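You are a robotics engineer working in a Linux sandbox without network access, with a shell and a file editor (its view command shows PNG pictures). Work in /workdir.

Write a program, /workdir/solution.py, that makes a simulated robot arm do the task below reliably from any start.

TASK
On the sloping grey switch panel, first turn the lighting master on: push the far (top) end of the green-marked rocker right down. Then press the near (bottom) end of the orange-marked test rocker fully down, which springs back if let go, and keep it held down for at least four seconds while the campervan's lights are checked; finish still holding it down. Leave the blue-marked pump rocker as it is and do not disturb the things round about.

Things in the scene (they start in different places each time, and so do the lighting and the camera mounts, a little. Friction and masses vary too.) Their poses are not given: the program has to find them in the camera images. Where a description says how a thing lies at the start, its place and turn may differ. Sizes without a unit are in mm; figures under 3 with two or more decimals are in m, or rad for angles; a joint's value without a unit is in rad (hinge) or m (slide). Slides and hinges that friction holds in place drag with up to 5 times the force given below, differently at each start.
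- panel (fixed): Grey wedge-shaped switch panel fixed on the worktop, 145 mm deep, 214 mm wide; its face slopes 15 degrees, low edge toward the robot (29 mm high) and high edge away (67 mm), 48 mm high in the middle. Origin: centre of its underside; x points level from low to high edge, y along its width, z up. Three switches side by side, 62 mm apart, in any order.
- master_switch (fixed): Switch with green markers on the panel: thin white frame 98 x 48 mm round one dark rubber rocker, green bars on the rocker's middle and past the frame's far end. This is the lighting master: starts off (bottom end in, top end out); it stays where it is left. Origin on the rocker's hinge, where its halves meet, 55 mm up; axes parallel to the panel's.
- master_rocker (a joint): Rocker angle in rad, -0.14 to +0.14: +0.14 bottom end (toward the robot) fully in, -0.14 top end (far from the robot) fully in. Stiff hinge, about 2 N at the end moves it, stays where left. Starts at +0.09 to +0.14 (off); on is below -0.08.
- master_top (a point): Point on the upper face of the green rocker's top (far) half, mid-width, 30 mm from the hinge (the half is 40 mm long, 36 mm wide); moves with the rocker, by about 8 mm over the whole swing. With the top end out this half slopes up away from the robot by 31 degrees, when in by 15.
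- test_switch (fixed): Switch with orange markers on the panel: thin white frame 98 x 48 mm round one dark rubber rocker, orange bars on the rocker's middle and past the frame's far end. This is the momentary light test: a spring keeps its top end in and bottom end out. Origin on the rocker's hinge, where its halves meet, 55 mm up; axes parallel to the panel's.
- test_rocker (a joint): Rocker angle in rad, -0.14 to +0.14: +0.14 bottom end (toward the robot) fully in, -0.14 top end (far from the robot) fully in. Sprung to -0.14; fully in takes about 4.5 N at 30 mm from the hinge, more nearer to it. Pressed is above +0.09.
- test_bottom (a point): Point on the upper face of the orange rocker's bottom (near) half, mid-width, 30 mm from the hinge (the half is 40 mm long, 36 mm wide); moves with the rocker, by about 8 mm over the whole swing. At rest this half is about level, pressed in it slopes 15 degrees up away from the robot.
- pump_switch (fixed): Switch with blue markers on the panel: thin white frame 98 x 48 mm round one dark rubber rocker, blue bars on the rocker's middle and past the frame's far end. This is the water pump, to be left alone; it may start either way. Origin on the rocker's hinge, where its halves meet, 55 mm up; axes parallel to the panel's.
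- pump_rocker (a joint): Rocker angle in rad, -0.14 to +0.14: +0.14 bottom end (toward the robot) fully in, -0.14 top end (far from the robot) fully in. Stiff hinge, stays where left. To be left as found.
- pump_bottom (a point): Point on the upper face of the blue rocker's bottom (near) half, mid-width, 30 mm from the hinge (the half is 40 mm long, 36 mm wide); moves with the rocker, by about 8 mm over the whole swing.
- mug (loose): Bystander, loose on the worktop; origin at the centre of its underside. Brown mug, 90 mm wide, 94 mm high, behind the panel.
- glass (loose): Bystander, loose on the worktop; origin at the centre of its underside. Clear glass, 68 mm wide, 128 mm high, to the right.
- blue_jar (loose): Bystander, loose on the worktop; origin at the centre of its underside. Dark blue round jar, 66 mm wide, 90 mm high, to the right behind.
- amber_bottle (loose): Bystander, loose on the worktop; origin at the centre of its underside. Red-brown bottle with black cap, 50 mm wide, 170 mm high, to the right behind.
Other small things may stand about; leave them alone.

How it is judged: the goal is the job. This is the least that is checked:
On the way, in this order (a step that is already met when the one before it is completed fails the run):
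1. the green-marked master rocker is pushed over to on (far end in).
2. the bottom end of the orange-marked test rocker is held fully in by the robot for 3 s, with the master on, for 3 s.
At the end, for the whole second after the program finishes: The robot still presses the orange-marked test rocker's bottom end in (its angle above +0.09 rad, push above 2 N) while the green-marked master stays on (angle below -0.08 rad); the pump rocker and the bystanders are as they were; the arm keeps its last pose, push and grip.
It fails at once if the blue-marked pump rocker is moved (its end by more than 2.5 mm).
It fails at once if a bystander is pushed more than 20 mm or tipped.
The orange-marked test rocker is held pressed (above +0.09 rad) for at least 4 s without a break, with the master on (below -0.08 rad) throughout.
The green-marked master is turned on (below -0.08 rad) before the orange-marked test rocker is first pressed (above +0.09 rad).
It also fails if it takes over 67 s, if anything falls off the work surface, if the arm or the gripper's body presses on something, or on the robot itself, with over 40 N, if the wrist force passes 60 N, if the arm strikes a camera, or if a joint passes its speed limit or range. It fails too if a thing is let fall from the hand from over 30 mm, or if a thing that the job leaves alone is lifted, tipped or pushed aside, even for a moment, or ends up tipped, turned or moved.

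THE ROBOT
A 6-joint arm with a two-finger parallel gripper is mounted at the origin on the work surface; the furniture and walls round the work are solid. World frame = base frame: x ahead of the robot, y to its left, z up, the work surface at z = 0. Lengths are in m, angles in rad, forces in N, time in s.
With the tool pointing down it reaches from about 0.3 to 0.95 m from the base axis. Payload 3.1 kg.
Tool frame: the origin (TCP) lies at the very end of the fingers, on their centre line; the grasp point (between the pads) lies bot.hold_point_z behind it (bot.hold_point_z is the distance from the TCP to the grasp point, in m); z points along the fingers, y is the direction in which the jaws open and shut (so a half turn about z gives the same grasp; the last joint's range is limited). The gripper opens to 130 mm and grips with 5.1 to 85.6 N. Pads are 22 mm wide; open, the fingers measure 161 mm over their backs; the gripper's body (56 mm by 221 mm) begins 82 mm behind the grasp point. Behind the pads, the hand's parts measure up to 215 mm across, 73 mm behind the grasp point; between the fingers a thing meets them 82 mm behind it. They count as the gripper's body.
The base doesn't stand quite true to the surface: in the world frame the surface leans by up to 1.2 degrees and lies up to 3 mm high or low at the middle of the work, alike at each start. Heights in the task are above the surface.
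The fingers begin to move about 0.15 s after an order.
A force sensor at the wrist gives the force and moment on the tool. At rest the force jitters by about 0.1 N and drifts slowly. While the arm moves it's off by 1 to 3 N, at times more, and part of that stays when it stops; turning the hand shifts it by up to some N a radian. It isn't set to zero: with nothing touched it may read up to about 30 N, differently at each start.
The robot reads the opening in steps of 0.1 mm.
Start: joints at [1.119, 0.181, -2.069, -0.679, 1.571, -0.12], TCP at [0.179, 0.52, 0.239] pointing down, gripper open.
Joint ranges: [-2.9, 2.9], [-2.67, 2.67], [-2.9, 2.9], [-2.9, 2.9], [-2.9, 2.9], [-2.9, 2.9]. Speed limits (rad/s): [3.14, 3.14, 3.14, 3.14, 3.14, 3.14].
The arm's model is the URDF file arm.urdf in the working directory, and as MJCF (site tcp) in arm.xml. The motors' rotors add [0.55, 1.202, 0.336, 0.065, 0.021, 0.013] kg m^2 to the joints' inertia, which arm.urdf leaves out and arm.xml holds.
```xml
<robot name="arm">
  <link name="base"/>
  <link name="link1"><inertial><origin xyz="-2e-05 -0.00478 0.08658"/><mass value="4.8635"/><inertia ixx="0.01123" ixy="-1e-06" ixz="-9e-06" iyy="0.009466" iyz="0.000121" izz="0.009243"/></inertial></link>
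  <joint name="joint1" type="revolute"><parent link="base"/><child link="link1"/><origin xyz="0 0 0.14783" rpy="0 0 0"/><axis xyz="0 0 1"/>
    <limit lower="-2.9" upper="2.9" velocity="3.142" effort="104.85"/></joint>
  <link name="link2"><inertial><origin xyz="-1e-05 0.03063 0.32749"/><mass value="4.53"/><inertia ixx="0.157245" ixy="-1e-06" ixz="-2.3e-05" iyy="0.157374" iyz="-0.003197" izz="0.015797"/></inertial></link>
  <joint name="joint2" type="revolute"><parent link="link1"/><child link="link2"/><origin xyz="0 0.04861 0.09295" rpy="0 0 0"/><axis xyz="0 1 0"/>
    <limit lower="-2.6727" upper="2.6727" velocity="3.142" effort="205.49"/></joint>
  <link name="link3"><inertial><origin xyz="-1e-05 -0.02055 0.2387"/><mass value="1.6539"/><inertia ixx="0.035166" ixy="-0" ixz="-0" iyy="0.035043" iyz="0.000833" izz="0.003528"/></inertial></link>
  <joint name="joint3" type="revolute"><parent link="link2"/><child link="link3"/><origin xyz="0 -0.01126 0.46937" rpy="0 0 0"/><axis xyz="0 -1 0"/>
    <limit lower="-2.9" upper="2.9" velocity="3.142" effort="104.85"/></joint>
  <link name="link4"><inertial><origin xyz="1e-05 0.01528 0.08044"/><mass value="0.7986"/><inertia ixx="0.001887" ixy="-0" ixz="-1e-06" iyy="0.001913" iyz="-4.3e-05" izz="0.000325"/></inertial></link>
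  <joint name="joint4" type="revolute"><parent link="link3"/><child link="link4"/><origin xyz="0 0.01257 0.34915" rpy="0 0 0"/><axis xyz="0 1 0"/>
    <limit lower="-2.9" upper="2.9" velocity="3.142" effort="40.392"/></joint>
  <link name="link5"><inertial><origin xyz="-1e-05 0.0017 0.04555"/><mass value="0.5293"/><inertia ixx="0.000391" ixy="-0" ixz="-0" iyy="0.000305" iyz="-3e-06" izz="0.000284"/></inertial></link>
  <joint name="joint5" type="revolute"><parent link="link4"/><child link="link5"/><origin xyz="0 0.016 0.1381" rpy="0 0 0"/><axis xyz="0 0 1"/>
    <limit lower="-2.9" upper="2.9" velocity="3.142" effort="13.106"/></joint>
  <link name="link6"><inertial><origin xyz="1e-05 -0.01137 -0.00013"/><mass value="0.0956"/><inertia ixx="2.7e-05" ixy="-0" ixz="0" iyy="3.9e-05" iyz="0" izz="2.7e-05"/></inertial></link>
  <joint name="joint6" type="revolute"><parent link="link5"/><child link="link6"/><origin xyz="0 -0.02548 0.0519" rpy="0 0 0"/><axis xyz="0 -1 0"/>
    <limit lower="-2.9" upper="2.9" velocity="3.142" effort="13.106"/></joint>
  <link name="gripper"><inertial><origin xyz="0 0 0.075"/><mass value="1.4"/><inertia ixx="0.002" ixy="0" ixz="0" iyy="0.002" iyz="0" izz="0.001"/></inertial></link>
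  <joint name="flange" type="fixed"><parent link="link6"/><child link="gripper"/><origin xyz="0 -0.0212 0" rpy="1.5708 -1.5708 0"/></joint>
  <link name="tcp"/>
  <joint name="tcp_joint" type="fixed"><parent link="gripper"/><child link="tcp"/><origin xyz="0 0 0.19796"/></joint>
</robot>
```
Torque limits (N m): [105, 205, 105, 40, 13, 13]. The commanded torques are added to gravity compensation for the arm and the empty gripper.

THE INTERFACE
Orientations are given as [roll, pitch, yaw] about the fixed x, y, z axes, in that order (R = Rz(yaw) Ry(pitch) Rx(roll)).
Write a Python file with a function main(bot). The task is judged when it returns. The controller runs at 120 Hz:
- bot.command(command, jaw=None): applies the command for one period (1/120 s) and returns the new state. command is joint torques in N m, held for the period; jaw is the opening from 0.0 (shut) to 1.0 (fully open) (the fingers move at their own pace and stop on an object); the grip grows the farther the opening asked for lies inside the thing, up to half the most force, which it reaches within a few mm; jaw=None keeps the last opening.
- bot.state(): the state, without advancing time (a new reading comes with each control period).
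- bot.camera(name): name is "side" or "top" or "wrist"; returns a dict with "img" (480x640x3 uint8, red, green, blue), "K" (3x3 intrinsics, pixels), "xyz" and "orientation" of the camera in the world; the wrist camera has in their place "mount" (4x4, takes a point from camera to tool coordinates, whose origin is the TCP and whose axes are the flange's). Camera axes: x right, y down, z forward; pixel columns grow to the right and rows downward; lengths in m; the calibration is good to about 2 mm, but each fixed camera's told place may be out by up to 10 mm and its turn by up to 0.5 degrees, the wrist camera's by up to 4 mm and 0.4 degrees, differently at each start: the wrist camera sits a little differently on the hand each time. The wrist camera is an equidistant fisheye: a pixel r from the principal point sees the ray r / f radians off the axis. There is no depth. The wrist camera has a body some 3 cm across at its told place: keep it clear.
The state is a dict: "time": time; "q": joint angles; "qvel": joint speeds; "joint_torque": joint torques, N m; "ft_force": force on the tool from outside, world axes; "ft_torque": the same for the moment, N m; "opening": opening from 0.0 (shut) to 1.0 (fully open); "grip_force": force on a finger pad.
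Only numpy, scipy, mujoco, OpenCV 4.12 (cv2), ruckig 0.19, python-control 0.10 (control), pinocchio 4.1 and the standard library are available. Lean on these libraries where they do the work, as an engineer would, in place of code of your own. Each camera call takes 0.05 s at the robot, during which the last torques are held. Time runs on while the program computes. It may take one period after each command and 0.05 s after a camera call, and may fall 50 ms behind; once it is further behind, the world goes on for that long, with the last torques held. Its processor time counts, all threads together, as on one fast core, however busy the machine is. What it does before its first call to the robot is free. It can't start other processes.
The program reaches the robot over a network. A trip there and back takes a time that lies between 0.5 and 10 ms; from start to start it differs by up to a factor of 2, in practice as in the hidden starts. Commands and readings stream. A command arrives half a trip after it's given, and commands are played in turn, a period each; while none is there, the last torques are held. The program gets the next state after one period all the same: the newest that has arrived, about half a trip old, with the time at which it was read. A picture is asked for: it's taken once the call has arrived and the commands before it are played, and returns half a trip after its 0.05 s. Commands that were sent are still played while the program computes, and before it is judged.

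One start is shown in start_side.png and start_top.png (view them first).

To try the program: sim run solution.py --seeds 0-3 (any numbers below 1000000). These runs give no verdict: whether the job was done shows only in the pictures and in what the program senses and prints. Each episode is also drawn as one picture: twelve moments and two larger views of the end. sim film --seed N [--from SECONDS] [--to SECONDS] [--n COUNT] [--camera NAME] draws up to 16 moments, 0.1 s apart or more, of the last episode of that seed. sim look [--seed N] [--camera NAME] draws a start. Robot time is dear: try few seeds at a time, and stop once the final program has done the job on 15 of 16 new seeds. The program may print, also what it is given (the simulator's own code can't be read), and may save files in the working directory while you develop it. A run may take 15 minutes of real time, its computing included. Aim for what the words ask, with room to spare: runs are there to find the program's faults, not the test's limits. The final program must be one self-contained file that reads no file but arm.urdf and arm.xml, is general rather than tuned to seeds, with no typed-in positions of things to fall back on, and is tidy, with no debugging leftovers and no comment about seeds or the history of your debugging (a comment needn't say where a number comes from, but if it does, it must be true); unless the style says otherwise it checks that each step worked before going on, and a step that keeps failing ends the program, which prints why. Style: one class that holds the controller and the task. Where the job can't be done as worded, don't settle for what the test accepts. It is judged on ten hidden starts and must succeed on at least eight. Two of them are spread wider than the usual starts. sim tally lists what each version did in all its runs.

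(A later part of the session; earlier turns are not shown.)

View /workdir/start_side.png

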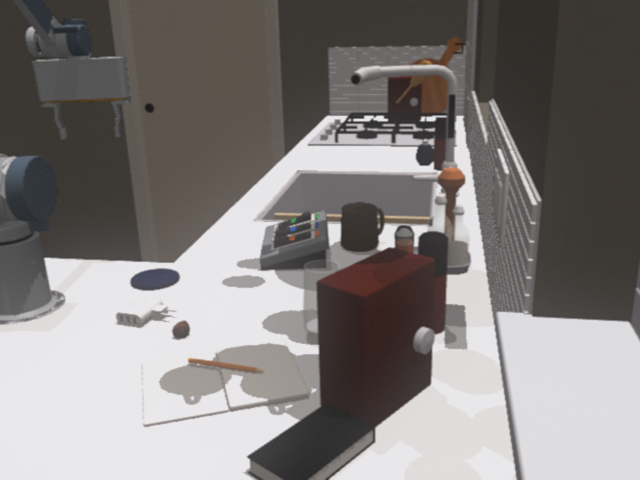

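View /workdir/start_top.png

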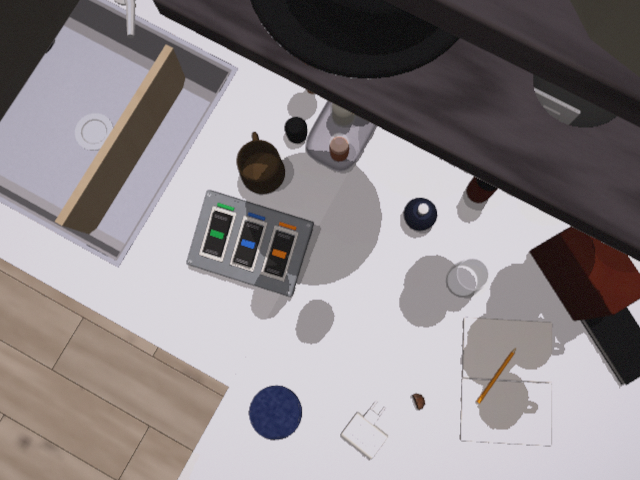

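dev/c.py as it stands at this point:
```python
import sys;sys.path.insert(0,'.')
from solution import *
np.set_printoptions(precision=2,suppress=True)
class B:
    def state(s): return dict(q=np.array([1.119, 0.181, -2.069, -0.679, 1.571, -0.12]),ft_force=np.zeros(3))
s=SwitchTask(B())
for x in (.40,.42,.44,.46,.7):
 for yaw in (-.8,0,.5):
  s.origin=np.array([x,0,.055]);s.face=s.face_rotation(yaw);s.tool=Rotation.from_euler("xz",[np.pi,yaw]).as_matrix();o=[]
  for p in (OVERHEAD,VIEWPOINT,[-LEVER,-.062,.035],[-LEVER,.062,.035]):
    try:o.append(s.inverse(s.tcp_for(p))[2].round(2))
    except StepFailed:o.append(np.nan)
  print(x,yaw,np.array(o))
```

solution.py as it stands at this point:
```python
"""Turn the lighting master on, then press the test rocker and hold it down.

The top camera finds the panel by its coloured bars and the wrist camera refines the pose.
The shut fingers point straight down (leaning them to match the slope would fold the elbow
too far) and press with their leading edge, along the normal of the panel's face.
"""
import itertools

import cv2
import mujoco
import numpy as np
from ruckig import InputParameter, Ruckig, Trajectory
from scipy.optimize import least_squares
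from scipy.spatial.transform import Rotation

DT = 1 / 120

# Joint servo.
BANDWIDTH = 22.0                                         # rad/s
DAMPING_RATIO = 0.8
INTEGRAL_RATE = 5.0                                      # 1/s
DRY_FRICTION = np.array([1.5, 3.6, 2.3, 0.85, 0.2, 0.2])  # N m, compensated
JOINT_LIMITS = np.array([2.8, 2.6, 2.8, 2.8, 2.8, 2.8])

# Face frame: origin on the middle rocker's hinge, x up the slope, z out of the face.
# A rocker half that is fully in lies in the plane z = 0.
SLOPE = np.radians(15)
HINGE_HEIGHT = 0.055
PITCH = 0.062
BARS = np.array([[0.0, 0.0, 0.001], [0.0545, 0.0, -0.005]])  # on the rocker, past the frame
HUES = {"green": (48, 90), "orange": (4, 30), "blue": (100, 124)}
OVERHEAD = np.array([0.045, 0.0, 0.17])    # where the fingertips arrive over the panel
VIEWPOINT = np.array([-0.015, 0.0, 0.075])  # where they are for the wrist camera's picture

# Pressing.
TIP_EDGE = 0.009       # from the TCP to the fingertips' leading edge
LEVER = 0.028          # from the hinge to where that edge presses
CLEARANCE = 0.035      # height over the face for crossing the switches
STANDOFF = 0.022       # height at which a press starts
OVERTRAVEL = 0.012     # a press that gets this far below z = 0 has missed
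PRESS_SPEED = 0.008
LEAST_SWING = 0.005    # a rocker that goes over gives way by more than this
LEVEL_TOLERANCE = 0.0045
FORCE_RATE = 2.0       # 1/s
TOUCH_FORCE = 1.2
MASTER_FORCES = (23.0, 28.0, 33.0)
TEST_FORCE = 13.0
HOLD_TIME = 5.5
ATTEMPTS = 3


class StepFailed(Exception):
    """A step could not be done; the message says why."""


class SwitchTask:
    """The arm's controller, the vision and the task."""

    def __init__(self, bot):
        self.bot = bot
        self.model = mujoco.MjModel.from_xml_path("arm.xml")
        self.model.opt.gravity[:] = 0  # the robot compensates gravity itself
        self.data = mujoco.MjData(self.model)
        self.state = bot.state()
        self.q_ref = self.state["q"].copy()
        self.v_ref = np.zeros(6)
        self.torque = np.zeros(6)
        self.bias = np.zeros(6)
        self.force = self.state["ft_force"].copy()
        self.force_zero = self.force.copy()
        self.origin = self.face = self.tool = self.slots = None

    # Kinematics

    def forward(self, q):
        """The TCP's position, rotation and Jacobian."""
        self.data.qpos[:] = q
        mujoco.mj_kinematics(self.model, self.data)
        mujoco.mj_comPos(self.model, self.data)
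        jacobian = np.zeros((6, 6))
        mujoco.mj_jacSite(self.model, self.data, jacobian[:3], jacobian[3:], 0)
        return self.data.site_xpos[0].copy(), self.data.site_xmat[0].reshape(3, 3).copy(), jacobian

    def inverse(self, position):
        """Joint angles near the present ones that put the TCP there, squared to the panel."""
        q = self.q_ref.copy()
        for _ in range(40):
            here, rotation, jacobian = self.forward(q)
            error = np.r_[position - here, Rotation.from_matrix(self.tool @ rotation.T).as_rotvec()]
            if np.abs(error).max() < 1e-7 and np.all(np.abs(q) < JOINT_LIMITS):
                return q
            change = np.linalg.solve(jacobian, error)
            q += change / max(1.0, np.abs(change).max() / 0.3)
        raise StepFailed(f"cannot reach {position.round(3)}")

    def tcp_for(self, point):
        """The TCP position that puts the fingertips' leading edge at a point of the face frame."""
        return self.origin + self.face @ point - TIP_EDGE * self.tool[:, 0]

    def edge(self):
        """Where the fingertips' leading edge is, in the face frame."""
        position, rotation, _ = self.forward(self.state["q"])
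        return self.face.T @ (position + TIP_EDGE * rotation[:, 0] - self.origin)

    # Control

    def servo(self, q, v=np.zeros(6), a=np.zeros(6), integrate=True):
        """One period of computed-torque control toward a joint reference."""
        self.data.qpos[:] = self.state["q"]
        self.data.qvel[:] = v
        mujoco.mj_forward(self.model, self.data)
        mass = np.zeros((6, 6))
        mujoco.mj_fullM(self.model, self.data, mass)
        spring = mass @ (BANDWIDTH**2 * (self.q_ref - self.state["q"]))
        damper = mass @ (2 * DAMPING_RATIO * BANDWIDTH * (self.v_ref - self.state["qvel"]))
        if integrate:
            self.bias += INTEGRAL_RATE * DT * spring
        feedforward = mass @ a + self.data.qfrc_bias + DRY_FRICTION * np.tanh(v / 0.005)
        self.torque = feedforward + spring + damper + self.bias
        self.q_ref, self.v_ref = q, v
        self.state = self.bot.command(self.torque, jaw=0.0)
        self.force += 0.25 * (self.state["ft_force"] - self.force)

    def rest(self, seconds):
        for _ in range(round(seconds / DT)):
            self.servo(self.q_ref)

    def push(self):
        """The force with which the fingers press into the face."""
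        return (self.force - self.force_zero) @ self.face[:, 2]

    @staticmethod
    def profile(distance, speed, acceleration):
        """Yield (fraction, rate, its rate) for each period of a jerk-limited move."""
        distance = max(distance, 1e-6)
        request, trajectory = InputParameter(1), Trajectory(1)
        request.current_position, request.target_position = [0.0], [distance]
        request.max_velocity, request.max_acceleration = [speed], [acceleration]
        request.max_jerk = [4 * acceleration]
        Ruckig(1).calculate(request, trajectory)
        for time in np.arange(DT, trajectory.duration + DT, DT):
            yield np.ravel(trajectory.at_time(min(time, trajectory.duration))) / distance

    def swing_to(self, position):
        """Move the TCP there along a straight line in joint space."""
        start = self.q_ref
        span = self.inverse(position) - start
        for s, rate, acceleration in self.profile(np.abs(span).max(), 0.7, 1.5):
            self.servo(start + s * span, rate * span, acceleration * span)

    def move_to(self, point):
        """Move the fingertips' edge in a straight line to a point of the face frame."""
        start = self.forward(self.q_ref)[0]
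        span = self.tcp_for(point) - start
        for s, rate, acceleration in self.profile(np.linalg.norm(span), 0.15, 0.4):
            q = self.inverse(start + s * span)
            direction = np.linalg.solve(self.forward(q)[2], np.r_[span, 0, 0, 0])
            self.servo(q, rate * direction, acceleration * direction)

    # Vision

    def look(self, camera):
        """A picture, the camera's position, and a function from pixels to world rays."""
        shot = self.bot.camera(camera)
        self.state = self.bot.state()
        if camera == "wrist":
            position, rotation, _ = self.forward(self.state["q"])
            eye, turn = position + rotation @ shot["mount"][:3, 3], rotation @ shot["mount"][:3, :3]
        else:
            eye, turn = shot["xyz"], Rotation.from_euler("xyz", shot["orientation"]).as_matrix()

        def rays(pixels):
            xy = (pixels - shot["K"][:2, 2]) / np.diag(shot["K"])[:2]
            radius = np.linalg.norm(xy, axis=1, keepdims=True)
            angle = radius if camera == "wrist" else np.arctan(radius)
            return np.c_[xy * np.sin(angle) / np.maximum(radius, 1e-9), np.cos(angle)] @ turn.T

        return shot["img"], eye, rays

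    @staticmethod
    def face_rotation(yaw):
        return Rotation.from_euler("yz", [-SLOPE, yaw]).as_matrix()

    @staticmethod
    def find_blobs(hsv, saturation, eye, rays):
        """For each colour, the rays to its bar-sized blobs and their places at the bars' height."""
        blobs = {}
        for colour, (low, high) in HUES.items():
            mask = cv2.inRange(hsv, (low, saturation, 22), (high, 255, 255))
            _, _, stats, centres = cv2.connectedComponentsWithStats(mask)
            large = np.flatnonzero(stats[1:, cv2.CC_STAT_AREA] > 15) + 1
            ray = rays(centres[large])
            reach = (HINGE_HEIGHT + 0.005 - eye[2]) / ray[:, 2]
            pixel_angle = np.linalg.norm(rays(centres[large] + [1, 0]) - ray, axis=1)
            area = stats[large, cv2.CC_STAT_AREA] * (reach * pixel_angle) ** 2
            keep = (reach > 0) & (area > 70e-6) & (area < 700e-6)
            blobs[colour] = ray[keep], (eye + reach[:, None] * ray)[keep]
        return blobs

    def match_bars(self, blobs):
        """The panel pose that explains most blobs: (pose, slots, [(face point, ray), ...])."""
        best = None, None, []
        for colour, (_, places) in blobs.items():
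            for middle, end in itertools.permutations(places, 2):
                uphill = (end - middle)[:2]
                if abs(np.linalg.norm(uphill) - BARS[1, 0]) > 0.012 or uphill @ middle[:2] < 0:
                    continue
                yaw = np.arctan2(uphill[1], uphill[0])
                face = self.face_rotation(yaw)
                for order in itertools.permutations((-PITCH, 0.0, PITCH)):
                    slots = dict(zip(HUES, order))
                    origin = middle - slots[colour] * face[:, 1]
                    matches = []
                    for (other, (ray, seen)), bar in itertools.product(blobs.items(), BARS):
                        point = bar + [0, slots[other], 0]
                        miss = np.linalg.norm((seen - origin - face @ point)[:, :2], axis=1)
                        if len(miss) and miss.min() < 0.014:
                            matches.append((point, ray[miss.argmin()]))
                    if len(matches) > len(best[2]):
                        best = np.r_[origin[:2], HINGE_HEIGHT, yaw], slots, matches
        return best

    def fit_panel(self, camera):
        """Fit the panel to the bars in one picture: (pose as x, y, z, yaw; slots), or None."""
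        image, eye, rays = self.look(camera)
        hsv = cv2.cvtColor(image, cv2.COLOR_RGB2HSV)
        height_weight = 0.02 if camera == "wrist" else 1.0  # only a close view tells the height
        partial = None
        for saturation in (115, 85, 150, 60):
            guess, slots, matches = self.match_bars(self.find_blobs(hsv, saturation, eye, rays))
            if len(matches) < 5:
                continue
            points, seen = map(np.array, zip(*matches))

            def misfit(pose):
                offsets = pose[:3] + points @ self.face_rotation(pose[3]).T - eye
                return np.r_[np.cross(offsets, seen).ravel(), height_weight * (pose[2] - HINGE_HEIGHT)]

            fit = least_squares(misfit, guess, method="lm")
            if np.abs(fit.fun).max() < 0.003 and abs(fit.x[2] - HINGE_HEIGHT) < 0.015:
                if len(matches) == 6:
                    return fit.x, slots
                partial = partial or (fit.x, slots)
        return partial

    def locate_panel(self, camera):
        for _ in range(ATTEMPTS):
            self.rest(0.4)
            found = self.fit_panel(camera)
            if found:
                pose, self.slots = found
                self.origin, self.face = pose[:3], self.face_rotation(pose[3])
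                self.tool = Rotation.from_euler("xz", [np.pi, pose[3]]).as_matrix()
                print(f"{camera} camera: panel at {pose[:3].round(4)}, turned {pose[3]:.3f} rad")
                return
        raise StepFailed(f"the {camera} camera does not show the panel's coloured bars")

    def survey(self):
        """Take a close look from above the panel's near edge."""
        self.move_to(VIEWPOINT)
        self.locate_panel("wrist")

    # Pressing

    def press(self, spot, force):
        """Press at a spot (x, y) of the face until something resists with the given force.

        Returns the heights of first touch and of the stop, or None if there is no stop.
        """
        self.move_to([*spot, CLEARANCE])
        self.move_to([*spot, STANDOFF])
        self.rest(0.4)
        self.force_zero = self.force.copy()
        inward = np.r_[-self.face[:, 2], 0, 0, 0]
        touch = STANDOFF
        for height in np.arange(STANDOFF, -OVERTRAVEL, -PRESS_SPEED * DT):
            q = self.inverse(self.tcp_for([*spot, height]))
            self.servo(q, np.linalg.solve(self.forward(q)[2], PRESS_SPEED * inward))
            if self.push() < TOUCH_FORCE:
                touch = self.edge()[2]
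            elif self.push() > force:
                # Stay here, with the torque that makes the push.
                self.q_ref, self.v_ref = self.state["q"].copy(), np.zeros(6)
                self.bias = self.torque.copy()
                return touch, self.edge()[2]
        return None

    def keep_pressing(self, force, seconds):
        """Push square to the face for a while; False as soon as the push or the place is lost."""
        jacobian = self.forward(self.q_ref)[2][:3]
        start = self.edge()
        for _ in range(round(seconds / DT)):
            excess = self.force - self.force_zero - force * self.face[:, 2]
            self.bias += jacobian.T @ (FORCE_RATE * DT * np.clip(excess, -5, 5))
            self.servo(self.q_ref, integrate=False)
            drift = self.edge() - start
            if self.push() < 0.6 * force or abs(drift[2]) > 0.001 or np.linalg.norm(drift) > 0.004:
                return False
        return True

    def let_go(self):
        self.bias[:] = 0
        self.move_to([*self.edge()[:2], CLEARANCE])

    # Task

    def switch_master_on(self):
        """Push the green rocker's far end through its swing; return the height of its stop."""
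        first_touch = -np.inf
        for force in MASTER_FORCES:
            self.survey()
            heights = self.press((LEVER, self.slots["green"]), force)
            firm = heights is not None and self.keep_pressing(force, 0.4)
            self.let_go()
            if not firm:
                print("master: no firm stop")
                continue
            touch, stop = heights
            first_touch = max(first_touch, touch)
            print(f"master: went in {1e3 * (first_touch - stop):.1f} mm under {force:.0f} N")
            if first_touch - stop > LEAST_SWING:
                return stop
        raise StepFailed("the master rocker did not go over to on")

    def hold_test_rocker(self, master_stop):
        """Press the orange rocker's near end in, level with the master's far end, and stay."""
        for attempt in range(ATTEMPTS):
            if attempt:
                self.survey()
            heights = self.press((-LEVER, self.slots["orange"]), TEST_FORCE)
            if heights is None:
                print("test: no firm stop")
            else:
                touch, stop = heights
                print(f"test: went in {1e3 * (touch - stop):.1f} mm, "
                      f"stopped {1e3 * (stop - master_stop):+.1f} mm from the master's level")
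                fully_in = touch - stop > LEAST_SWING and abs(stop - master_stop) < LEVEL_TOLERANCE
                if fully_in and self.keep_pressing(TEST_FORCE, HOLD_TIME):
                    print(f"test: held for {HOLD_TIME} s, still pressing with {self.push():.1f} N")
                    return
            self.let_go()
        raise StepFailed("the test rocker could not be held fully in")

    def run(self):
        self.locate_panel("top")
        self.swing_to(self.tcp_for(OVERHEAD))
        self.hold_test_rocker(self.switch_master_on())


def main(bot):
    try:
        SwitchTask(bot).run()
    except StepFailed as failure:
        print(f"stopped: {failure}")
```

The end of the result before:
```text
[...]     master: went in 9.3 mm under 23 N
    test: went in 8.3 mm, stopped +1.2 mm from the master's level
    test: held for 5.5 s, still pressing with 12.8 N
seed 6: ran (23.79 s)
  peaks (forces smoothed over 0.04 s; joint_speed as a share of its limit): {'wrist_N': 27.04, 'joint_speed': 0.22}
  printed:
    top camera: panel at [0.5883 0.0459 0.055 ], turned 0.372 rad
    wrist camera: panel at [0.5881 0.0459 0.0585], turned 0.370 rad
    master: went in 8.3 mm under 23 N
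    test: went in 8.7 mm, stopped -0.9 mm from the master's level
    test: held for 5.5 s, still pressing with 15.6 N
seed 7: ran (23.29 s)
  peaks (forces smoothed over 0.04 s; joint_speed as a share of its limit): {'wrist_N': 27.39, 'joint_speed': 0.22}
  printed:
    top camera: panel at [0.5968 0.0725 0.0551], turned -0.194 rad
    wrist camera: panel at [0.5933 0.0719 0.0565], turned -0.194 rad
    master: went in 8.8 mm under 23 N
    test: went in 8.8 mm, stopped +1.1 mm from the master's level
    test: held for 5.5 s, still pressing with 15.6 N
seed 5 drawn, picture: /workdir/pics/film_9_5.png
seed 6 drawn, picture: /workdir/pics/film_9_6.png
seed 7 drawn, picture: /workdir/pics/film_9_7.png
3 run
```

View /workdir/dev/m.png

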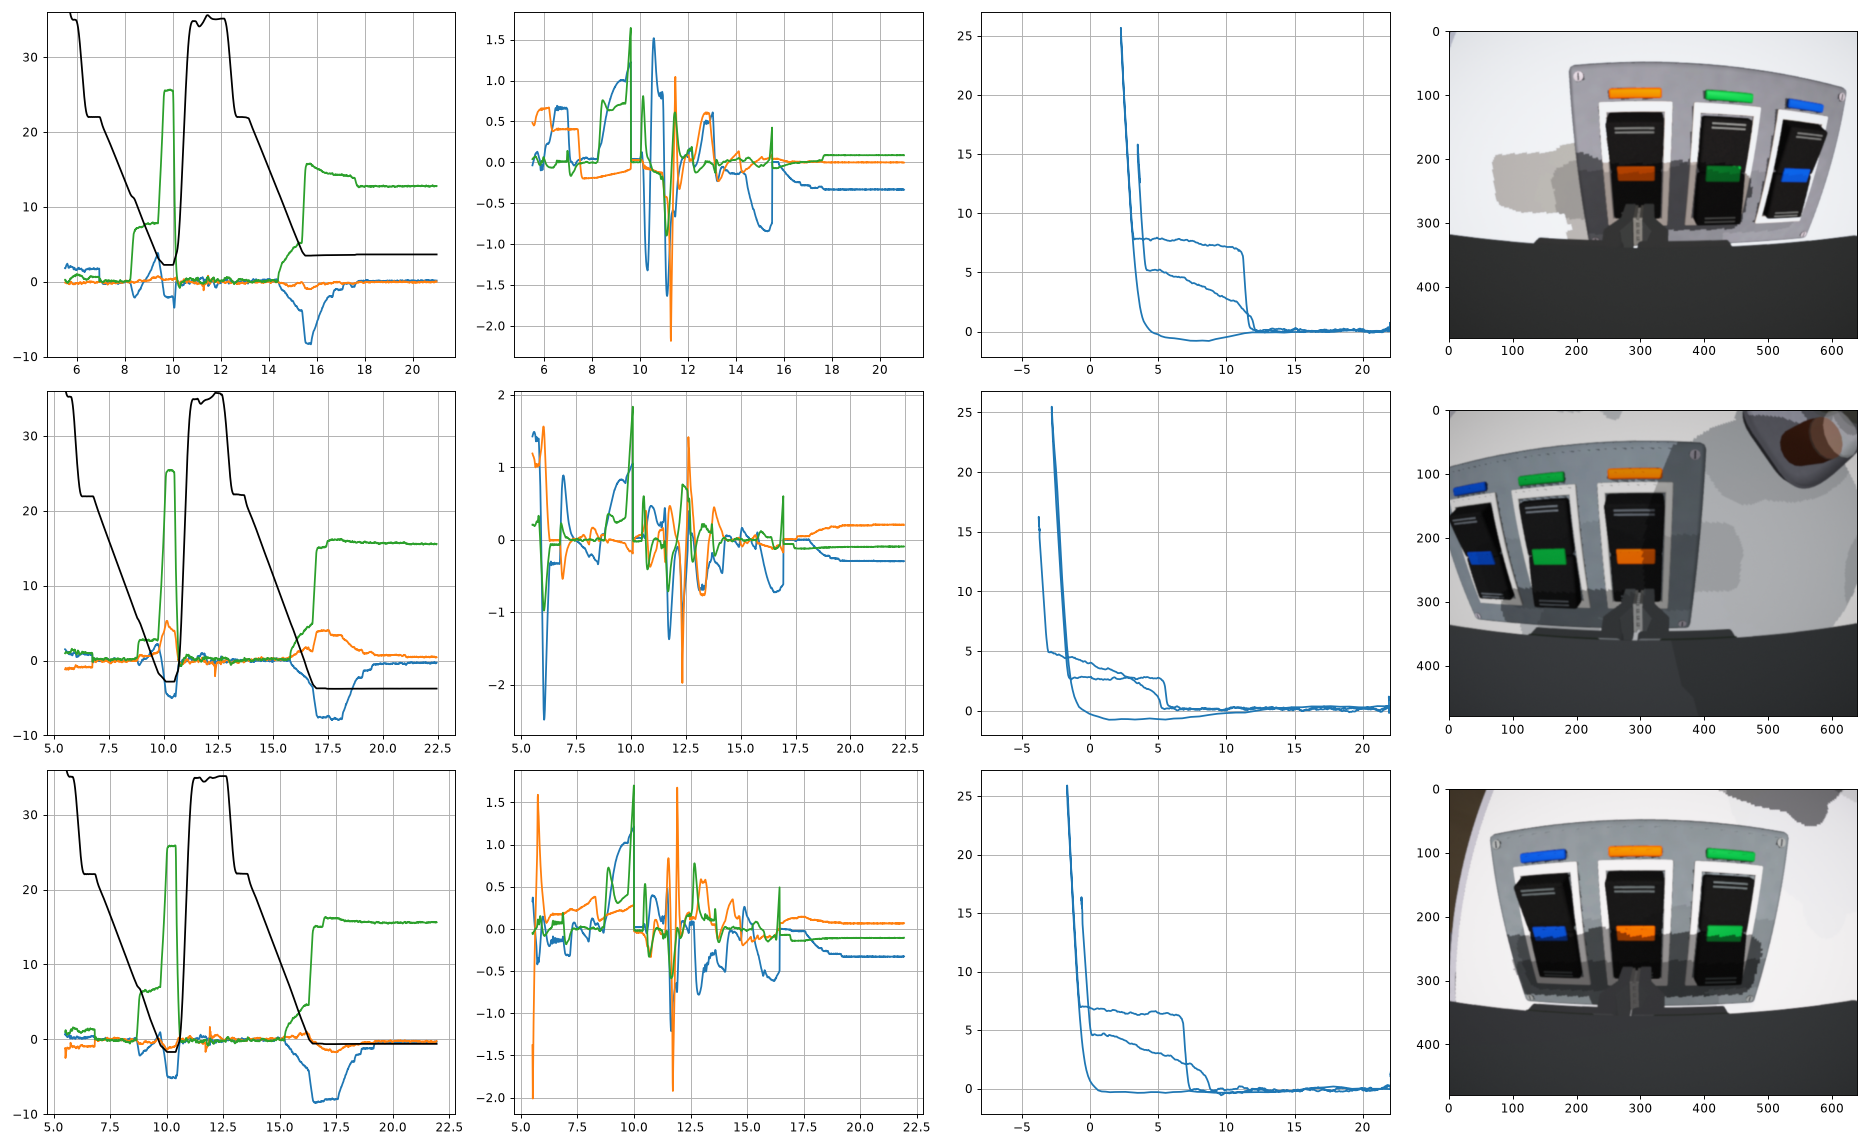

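```bash
cd /workdir; sim film --seed 7 --from 21.5 --to 23.3 --n 6 --camera wrist
```

View /workdir/pics/film_9_7.png

```text
picture: /workdir/pics/part_0_7.png
```

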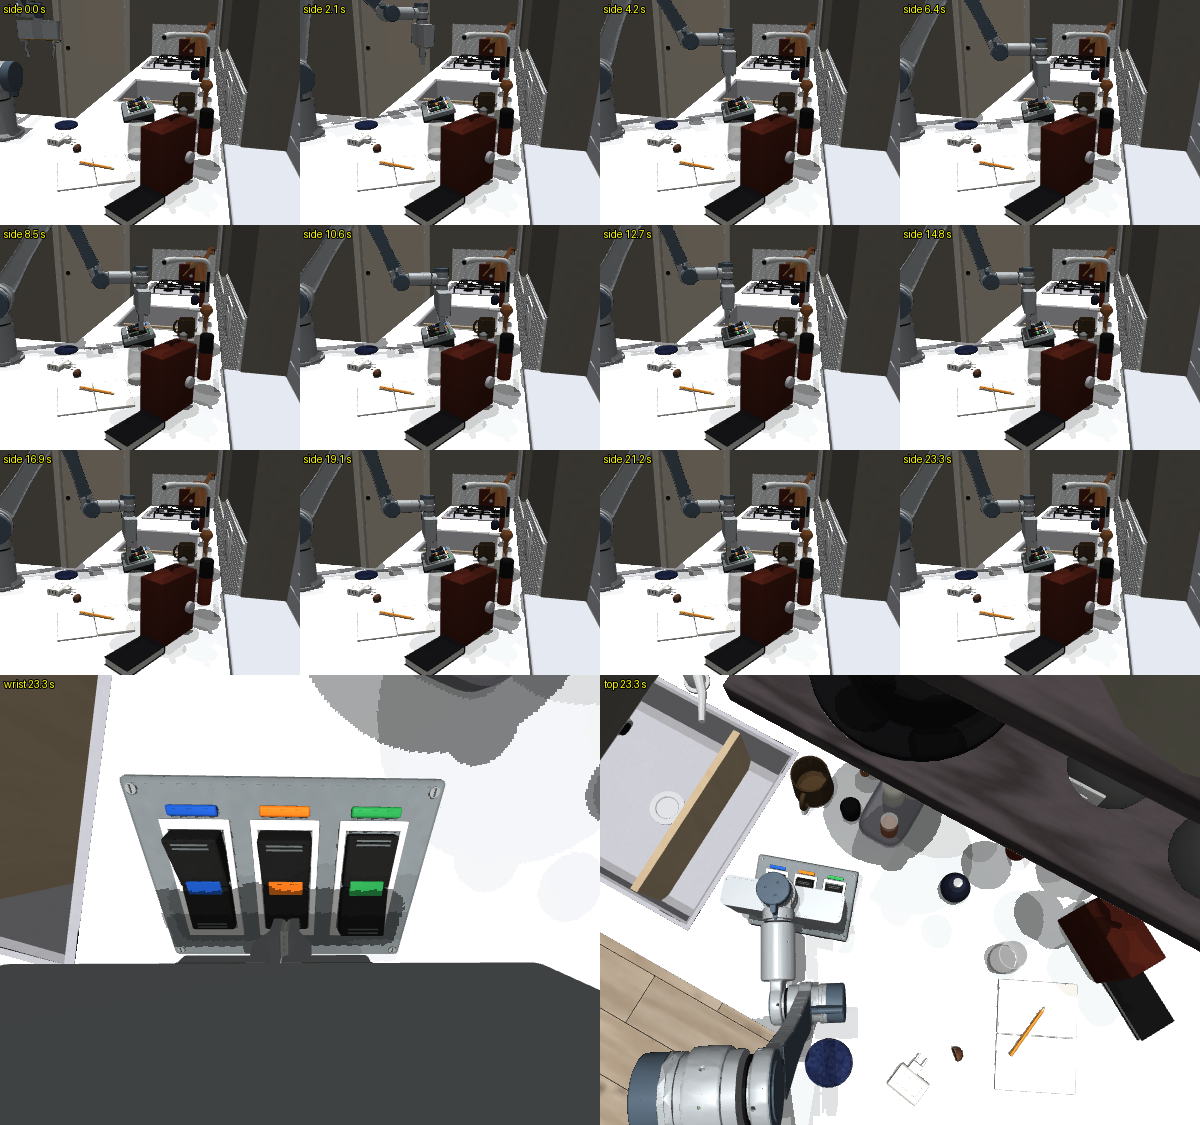

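```bash
cd /workdir; python - <<'E'
s=open('solution.py').read()
s=s.replace('''The shut fingers point straight down (leaning them to match the slope would fold the elbow
too far) and press with their leading edge, along the normal of the panel's face.
''','''The shut fingers point down and press with their leading edge, along the normal of the panel's
face. Each press is checked by touch: the rocker must give way and then come to a firm stop.
''')
s=s.replace('''TIP_EDGE = 0.009 ''','''LEAN = 0.1             # rad; the hand leans away from the base, which opens the elbow
TIP_EDGE = 0.009 ''')
s=s.replace('Rotation.from_euler("xz", [np.pi, pose[3]])','Rotation.from_euler("xyz", [np.pi, LEAN, pose[3]])')
s=s.replace('''            excess = self.force - self.force_zero - force * self.face[:, 2]
''','''            wanted = np.clip(self.push(), force, force + FORCE_BAND) * self.face[:, 2]
            excess = self.force - self.force_zero - wanted
''')
s=s.replace('''TOUCH_FORCE =''','''FORCE_BAND = 4.0       # a push may exceed its target by this much
TOUCH_FORCE =''')
open('solution.py','w').write(s)
E
sed -i 's/"xz",\[np.pi,yaw\]/"xyz",[np.pi,LEAN,yaw]/' dev/c.py; python dev/c.py | head -9; sim run solution.py --seeds 100-103
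```

```text
0.4 -0.8 [-2.36 -2.63   nan -2.57]
0.4 0 [-2.35 -2.63 -2.7  -2.69]
0.4 0.5 [-2.36 -2.63 -2.62 -2.78]
0.42 -0.8 [-2.32 -2.58 -2.76 -2.51]
0.42 0 [-2.31 -2.58 -2.64 -2.64]
0.42 0.5 [-2.32 -2.59 -2.56 -2.72]
0.44 -0.8 [-2.28 -2.53 -2.7  -2.46]
0.44 0 [-2.27 -2.53 -2.59 -2.59]
0.44 0.5 [-2.28 -2.54 -2.51 -2.67]
seed 100: ran (22.97 s)
  peaks (forces smoothed over 0.04 s; joint_speed as a share of its limit): {'wrist_N': 26.36, 'joint_speed': 0.22}
  printed:
    top camera: panel at [0.5204 0.0302 0.055 ], turned -0.523 rad
    wrist camera: panel at [0.5211 0.0456 0.0552], turned -0.521 rad
    master: went in 8.1 mm under 23 N
    test: went in 9.6 mm, stopped +1.5 mm from the master's level
    test: held for 5.5 s, still pressing with 13.9 N
seed 101: ran (23.37 s)
  peaks (forces smoothed over 0.04 s; joint_speed as a share of its limit): {'wrist_N': 26.25, 'joint_speed': 0.23}
  printed:
    top camera: panel at [0.4704 0.0798 0.055 ], turned 0.621 rad
    wrist camera: panel at [0.4681 0.0794 0.0566], turned 0.628 rad
    master: went in 8.2 mm under 23 N
    test: went in 9.2 mm, stopped +0.0 mm from the master's level
    test: held for 5.5 s, still pressing with 13.5 N
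seed 102: ran (21.93 s)
  peaks (forces smoothed over 0.04 s; joint_speed as a share of its limit): {'wrist_N': 26.89, 'joint_speed': 0.22}
  printed:
    top camera: panel at [0.5878 0.0007 0.055 ], turned -0.107 rad
    wrist camera: panel at [ 0.5771 -0.007   0.0507], turned -0.105 rad
    master: went in 8.8 mm under 23 N
    test: went in 8.6 mm, stopped -0.8 mm from the master's level
    test: held for 5.5 s, still pressing with 18.5 N
seed 103: ran (23.13 s)
  peaks (forces smoothed over 0.04 s; joint_speed as a share of its limit): {'wrist_N': 26.59, 'joint_speed': 0.22}
  printed:
    top camera: panel at [ 0.5285 -0.0939  0.0549], turned 0.444 rad
    wrist camera: panel at [ 0.5269 -0.115   0.0521], turned 0.441 rad
    master: went in 8.7 mm under 23 N
    test: went in 9.2 mm, stopped -1.1 mm from the master's level
    test: held for 5.5 s, still pressing with 14.4 N
seed 100 drawn, picture: /workdir/pics/film_13_100.png
seed 101 drawn, picture: /workdir/pics/film_13_101.png
seed 102 drawn, picture: /workdir/pics/film_13_102.png
seed 103 drawn, picture: /workdir/pics/film_13_103.png
4 run
```

```bash
cd /workdir; sim run solution.py --seeds 104-109 | grep -v drawn
cat > dev/e.py <<'E'
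import cv2,glob,sys,numpy as np
o=[]
for s in range(int(sys.argv[1]),int(sys.argv[2])+1):
    im=cv2.imread(sorted(glob.glob(f'pics/film_*_{s}.png'))[-1])[675:]
    t=np.hstack([im[40:320,20:580],cv2.resize(im[:,600:],(373,280))]);cv2.putText(t,str(s),(5,25),0,.9,(0,0,255),2);o.append(t)
cv2.imwrite('dev/m.png',np.vstack([np.hstack(o[i:i+2]) for i in range(0,len(o),2)]))
E
python dev/e.py 100 109
```

View /workdir/dev/m.png

```text
seed 104: ran (23.49 s, 0.1 s of it while the program computed)
  peaks (forces smoothed over 0.04 s; joint_speed as a share of its limit): {'wrist_N': 27.52, 'joint_speed': 0.22}
  printed:
    top camera: panel at [ 0.5952 -0.0323  0.0549], turned -0.789 rad
    wrist camera: panel at [ 0.6049 -0.0338  0.0547], turned -0.792 rad
    master: went in 7.9 mm under 23 N
    test: went in 9.2 mm, stopped -0.3 mm from the master's level
    test: held for 5.5 s, still pressing with 14.5 N
seed 105: ran (23.36 s, 0.05 s of it while the program computed)
  peaks (forces smoothed over 0.04 s; joint_speed as a share of its limit): {'wrist_N': 26.22, 'joint_speed': 0.22}
  printed:
    top camera: panel at [0.5552 0.0756 0.055 ], turned -0.332 rad
    wrist camera: panel at [0.5433 0.058  0.0555], turned -0.314 rad
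    master: went in 9.2 mm under 23 N
    test: went in 8.8 mm, stopped +2.2 mm from the master's level
    test: held for 5.5 s, still pressing with 19.6 N
seed 106: ran (23.41 s, 0.05 s of it while the program computed)
  peaks (forces smoothed over 0.04 s; joint_speed as a share of its limit): {'wrist_N': 27.06, 'joint_speed': 0.23}
  printed:
    top camera: panel at [ 0.4648 -0.0107  0.055 ], turned -0.034 rad
    wrist camera: panel at [ 0.4662 -0.0056  0.055 ], turned -0.034 rad
    master: went in 8.8 mm under 23 N
    test: went in 8.5 mm, stopped -0.9 mm from the master's level
    test: held for 5.5 s, still pressing with 13.7 N
seed 107: ran (22.92 s, 0.05 s of it while the program computed)
  peaks (forces smoothed over 0.04 s; joint_speed as a share of its limit): {'wrist_N': 26.65, 'joint_speed': 0.22}
  printed:
    top camera: panel at [ 0.4904 -0.0799  0.0549], turned -0.279 rad
    wrist camera: panel at [ 0.4903 -0.0719  0.0517], turned -0.274 rad
    master: went in 8.2 mm under 23 N
    test: went in 8.8 mm, stopped -0.7 mm from the master's level
    test: held for 5.5 s, still pressing with 13.2 N
seed 108: ran (22.8 s)
  peaks (forces smoothed over 0.04 s; joint_speed as a share of its limit): {'wrist_N': 26.61, 'joint_speed': 0.23}
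  printed:
    top camera: panel at [ 0.4571 -0.0708  0.055 ], turned 0.072 rad
    wrist camera: panel at [ 0.4529 -0.0646  0.0508], turned 0.072 rad
    master: went in 8.0 mm under 23 N
    test: went in 9.6 mm, stopped -1.1 mm from the master's level
    test: held for 5.5 s, still pressing with 13.6 N
seed 109: ran (22.74 s)
  peaks (forces smoothed over 0.04 s; joint_speed as a share of its limit): {'wrist_N': 26.65, 'joint_speed': 0.22}
  printed:
    top camera: panel at [0.5082 0.0844 0.055 ], turned -0.410 rad
    wrist camera: panel at [0.5116 0.0938 0.0559], turned -0.416 rad
    master: went in 8.6 mm under 23 N
    test: went in 8.4 mm, stopped -0.5 mm from the master's level
    test: held for 5.5 s, still pressing with 14.5 N
6 run
```

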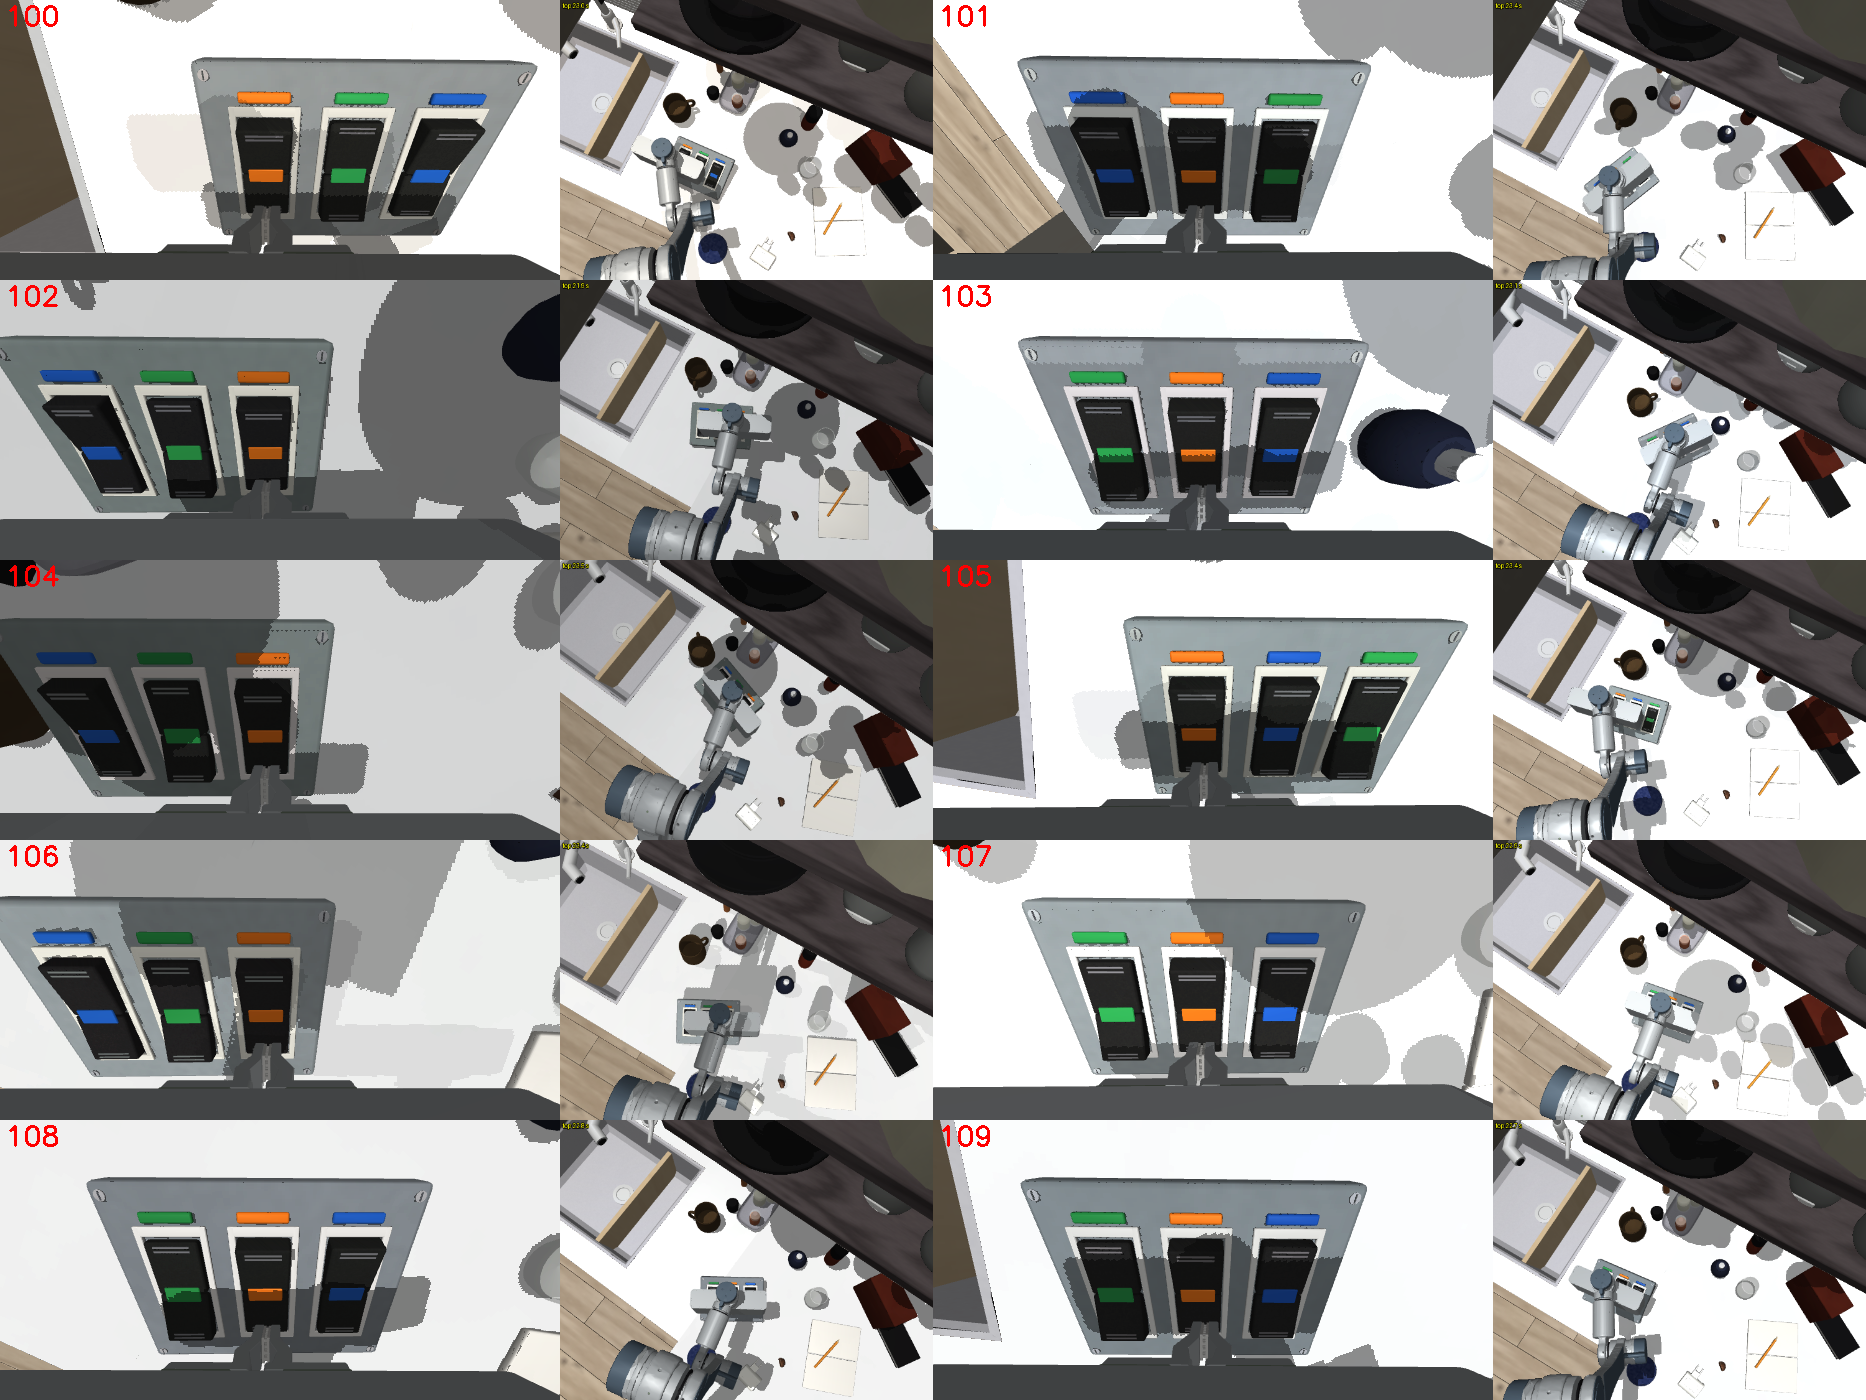

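```bash
cd /workdir; sim run solution.py --seeds 110-115 | grep -v drawn; python dev/e.py 110 115; sim tally; sed -n 1,62p solution.py
```

View /workdir/dev/m.png

```text
seed 110: ran (23.51 s)
  peaks (forces smoothed over 0.04 s; joint_speed as a share of its limit): {'wrist_N': 26.14, 'joint_speed': 0.22}
  printed:
    top camera: panel at [0.5202 0.0999 0.0549], turned -0.008 rad
    wrist camera: panel at [0.5344 0.1001 0.0581], turned -0.007 rad
    master: went in 8.8 mm under 23 N
    test: went in 9.1 mm, stopped -0.9 mm from the master's level
    test: held for 5.5 s, still pressing with 15.9 N
seed 111: ran (23.86 s, 0.05 s of it while the program computed)
  peaks (forces smoothed over 0.04 s; joint_speed as a share of its limit): {'wrist_N': 26.81, 'joint_speed': 0.23}
  printed:
    top camera: panel at [ 0.4482 -0.0859  0.0549], turned 0.313 rad
    wrist camera: panel at [ 0.4467 -0.0782  0.0539], turned 0.326 rad
    master: went in 8.8 mm under 23 N
    test: went in 9.0 mm, stopped +0.4 mm from the master's level
    test: held for 5.5 s, still pressing with 13.6 N
seed 112: ran (23.19 s, 0.07 s of it while the program computed)
  peaks (forces smoothed over 0.04 s; joint_speed as a share of its limit): {'wrist_N': 26.88, 'joint_speed': 0.22}
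  printed:
    top camera: panel at [0.5474 0.0242 0.0551], turned -0.201 rad
    wrist camera: panel at [0.5438 0.0097 0.0553], turned -0.198 rad
    master: went in 9.7 mm under 23 N
    test: went in 8.5 mm, stopped -0.6 mm from the master's level
    test: held for 5.5 s, still pressing with 17.0 N
seed 113: ran (23.02 s)
  peaks (forces smoothed over 0.04 s; joint_speed as a share of its limit): {'wrist_N': 26.2, 'joint_speed': 0.22}
  printed:
    top camera: panel at [0.5987 0.0431 0.055 ], turned 0.159 rad
    wrist camera: panel at [0.5917 0.0369 0.055 ], turned 0.166 rad
    master: went in 10.3 mm under 23 N
    test: went in 8.1 mm, stopped +1.8 mm from the master's level
    test: held for 5.5 s, still pressing with 19.7 N
seed 114: ran (23.02 s)
  peaks (forces smoothed over 0.04 s; joint_speed as a share of its limit): {'wrist_N': 26.97, 'joint_speed': 0.22}
  printed:
    top camera: panel at [ 0.5546 -0.1742  0.055 ], turned -0.334 rad
    wrist camera: panel at [ 0.5654 -0.1655  0.0505], turned -0.332 rad
    master: went in 9.0 mm under 23 N
    test: went in 9.3 mm, stopped +1.3 mm from the master's level
    test: held for 5.5 s, still pressing with 19.7 N
seed 115: ran (22.11 s)
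  peaks (forces smoothed over 0.04 s; joint_speed as a share of its limit): {'wrist_N': 26.82, 'joint_speed': 0.23}
  printed:
    top camera: panel at [0.4724 0.0065 0.055 ], turned 0.321 rad
    wrist camera: panel at [0.4786 0.0077 0.0503], turned 0.324 rad
    master: went in 9.7 mm under 23 N
    test: went in 8.5 mm, stopped +0.6 mm from the master's level
    test: held for 5.5 s, still pressing with 13.8 N
6 run
version 1, dev/grab.py: 1 runs, on seeds 0; peak wrist force 2 N, highest fall 0 mm, largest shift of a thing to be left alone 0 mm
version 2, dev/v0.py: 1 runs, on seeds 1; peak wrist force 14 N, highest fall 0 mm, largest shift of a thing to be left alone 0 mm
version 3, dev/v0.py: 1 runs, on seeds 2; peak wrist force 3 N, highest fall 0 mm, largest shift of a thing to be left alone 0 mm
version 4, dev/logged.py: 3 runs, on seeds 2-4; peak wrist force 28 N, highest fall 0 mm, largest shift of a thing to be left alone 0 mm
version 5, dev/logged.py: 3 runs, on seeds 5-7; peak wrist force 27 N, highest fall 0 mm, largest shift of a thing to be left alone 0 mm
version 6, solution.py as it stands: 16 runs, on seeds 100-115; peak wrist force 28 N, highest fall 0 mm, largest shift of a thing to be left alone 0 mm
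"""Turn the lighting master on, then press the test rocker and hold it down.

The top camera finds the panel by its coloured bars and the wrist camera refines the pose.
The shut fingers point down and press with their leading edge, along the normal of the panel's
face. Each press is checked by touch: the rocker must give way and then come to a firm stop.
"""
import itertools

import cv2
import mujoco
import numpy as np
from ruckig import InputParameter, Ruckig, Trajectory
from scipy.optimize import least_squares
from scipy.spatial.transform import Rotation

DT = 1 / 120

# Joint servo.
BANDWIDTH = 22.0                                         # rad/s
DAMPING_RATIO = 0.8
INTEGRAL_RATE = 5.0                                      # 1/s
DRY_FRICTION = np.array([1.5, 3.6, 2.3, 0.85, 0.2, 0.2])  # N m, compensated
JOINT_LIMITS = np.array([2.8, 2.6, 2.8, 2.8, 2.8, 2.8])

# Face frame: origin on the middle rocker's hinge, x up the slope, z out of the face.
# A rocker half that is fully in lies in the plane z = 0.
SLOPE = np.radians(15)
HINGE_HEIGHT = 0.055
PITCH = 0.062
BARS = np.array([[0.0, 0.0, 0.001], [0.0545, 0.0, -0.005]])  # on the rocker, past the frame
HUES = {"green": (48, 90), "orange": (4, 30), "blue": (100, 124)}
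OVERHEAD = np.array([0.045, 0.0, 0.17])    # where the fingertips arrive over the panel
VIEWPOINT = np.array([-0.015, 0.0, 0.075])  # where they are for the wrist camera's picture

# Pressing.
LEAN = 0.1             # rad; the hand leans away from the base, which opens the elbow
TIP_EDGE = 0.009       # from the TCP to the fingertips' leading edge
LEVER = 0.028          # from the hinge to where that edge presses
CLEARANCE = 0.035      # height over the face for crossing the switches
STANDOFF = 0.022       # height at which a press starts
OVERTRAVEL = 0.012     # a press that gets this far below z = 0 has missed
PRESS_SPEED = 0.008
LEAST_SWING = 0.005    # a rocker that goes over gives way by more than this
LEVEL_TOLERANCE = 0.0045
FORCE_RATE = 2.0       # 1/s
FORCE_BAND = 4.0       # a push may exceed its target by this much
TOUCH_FORCE = 1.2
MASTER_FORCES = (23.0, 28.0, 33.0)
TEST_FORCE = 13.0
HOLD_TIME = 5.5
ATTEMPTS = 3


class StepFailed(Exception):
    """A step could not be done; the message says why."""


class SwitchTask:
    """The arm's controller, the vision and the task."""

    def __init__(self, bot):
        self.bot = bot
```

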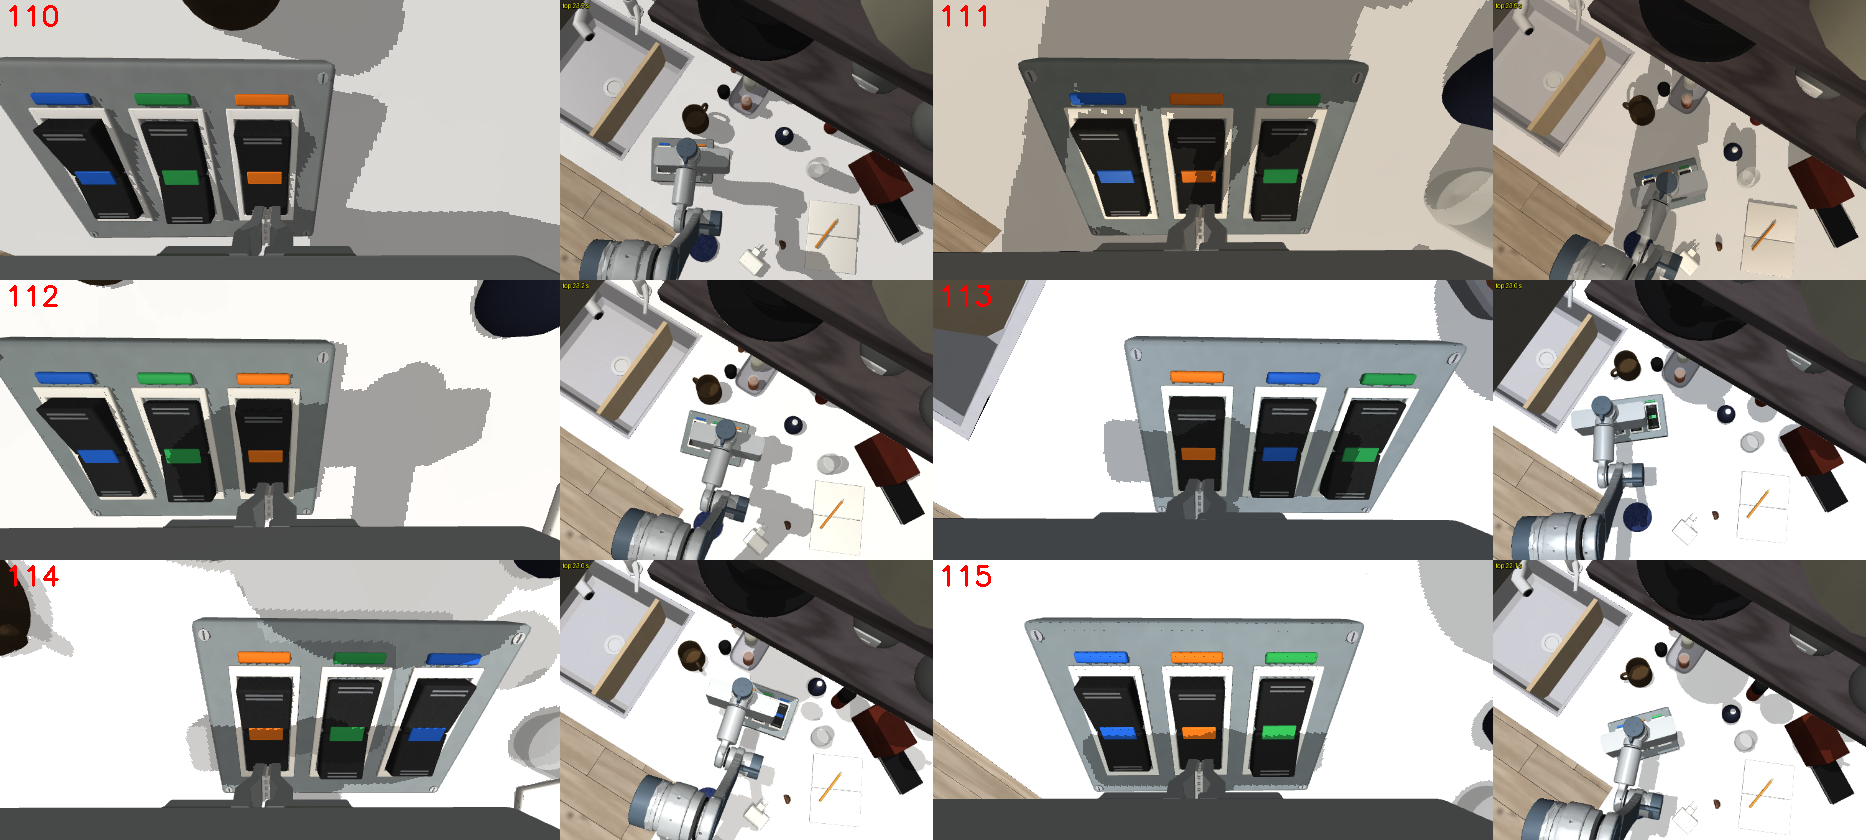

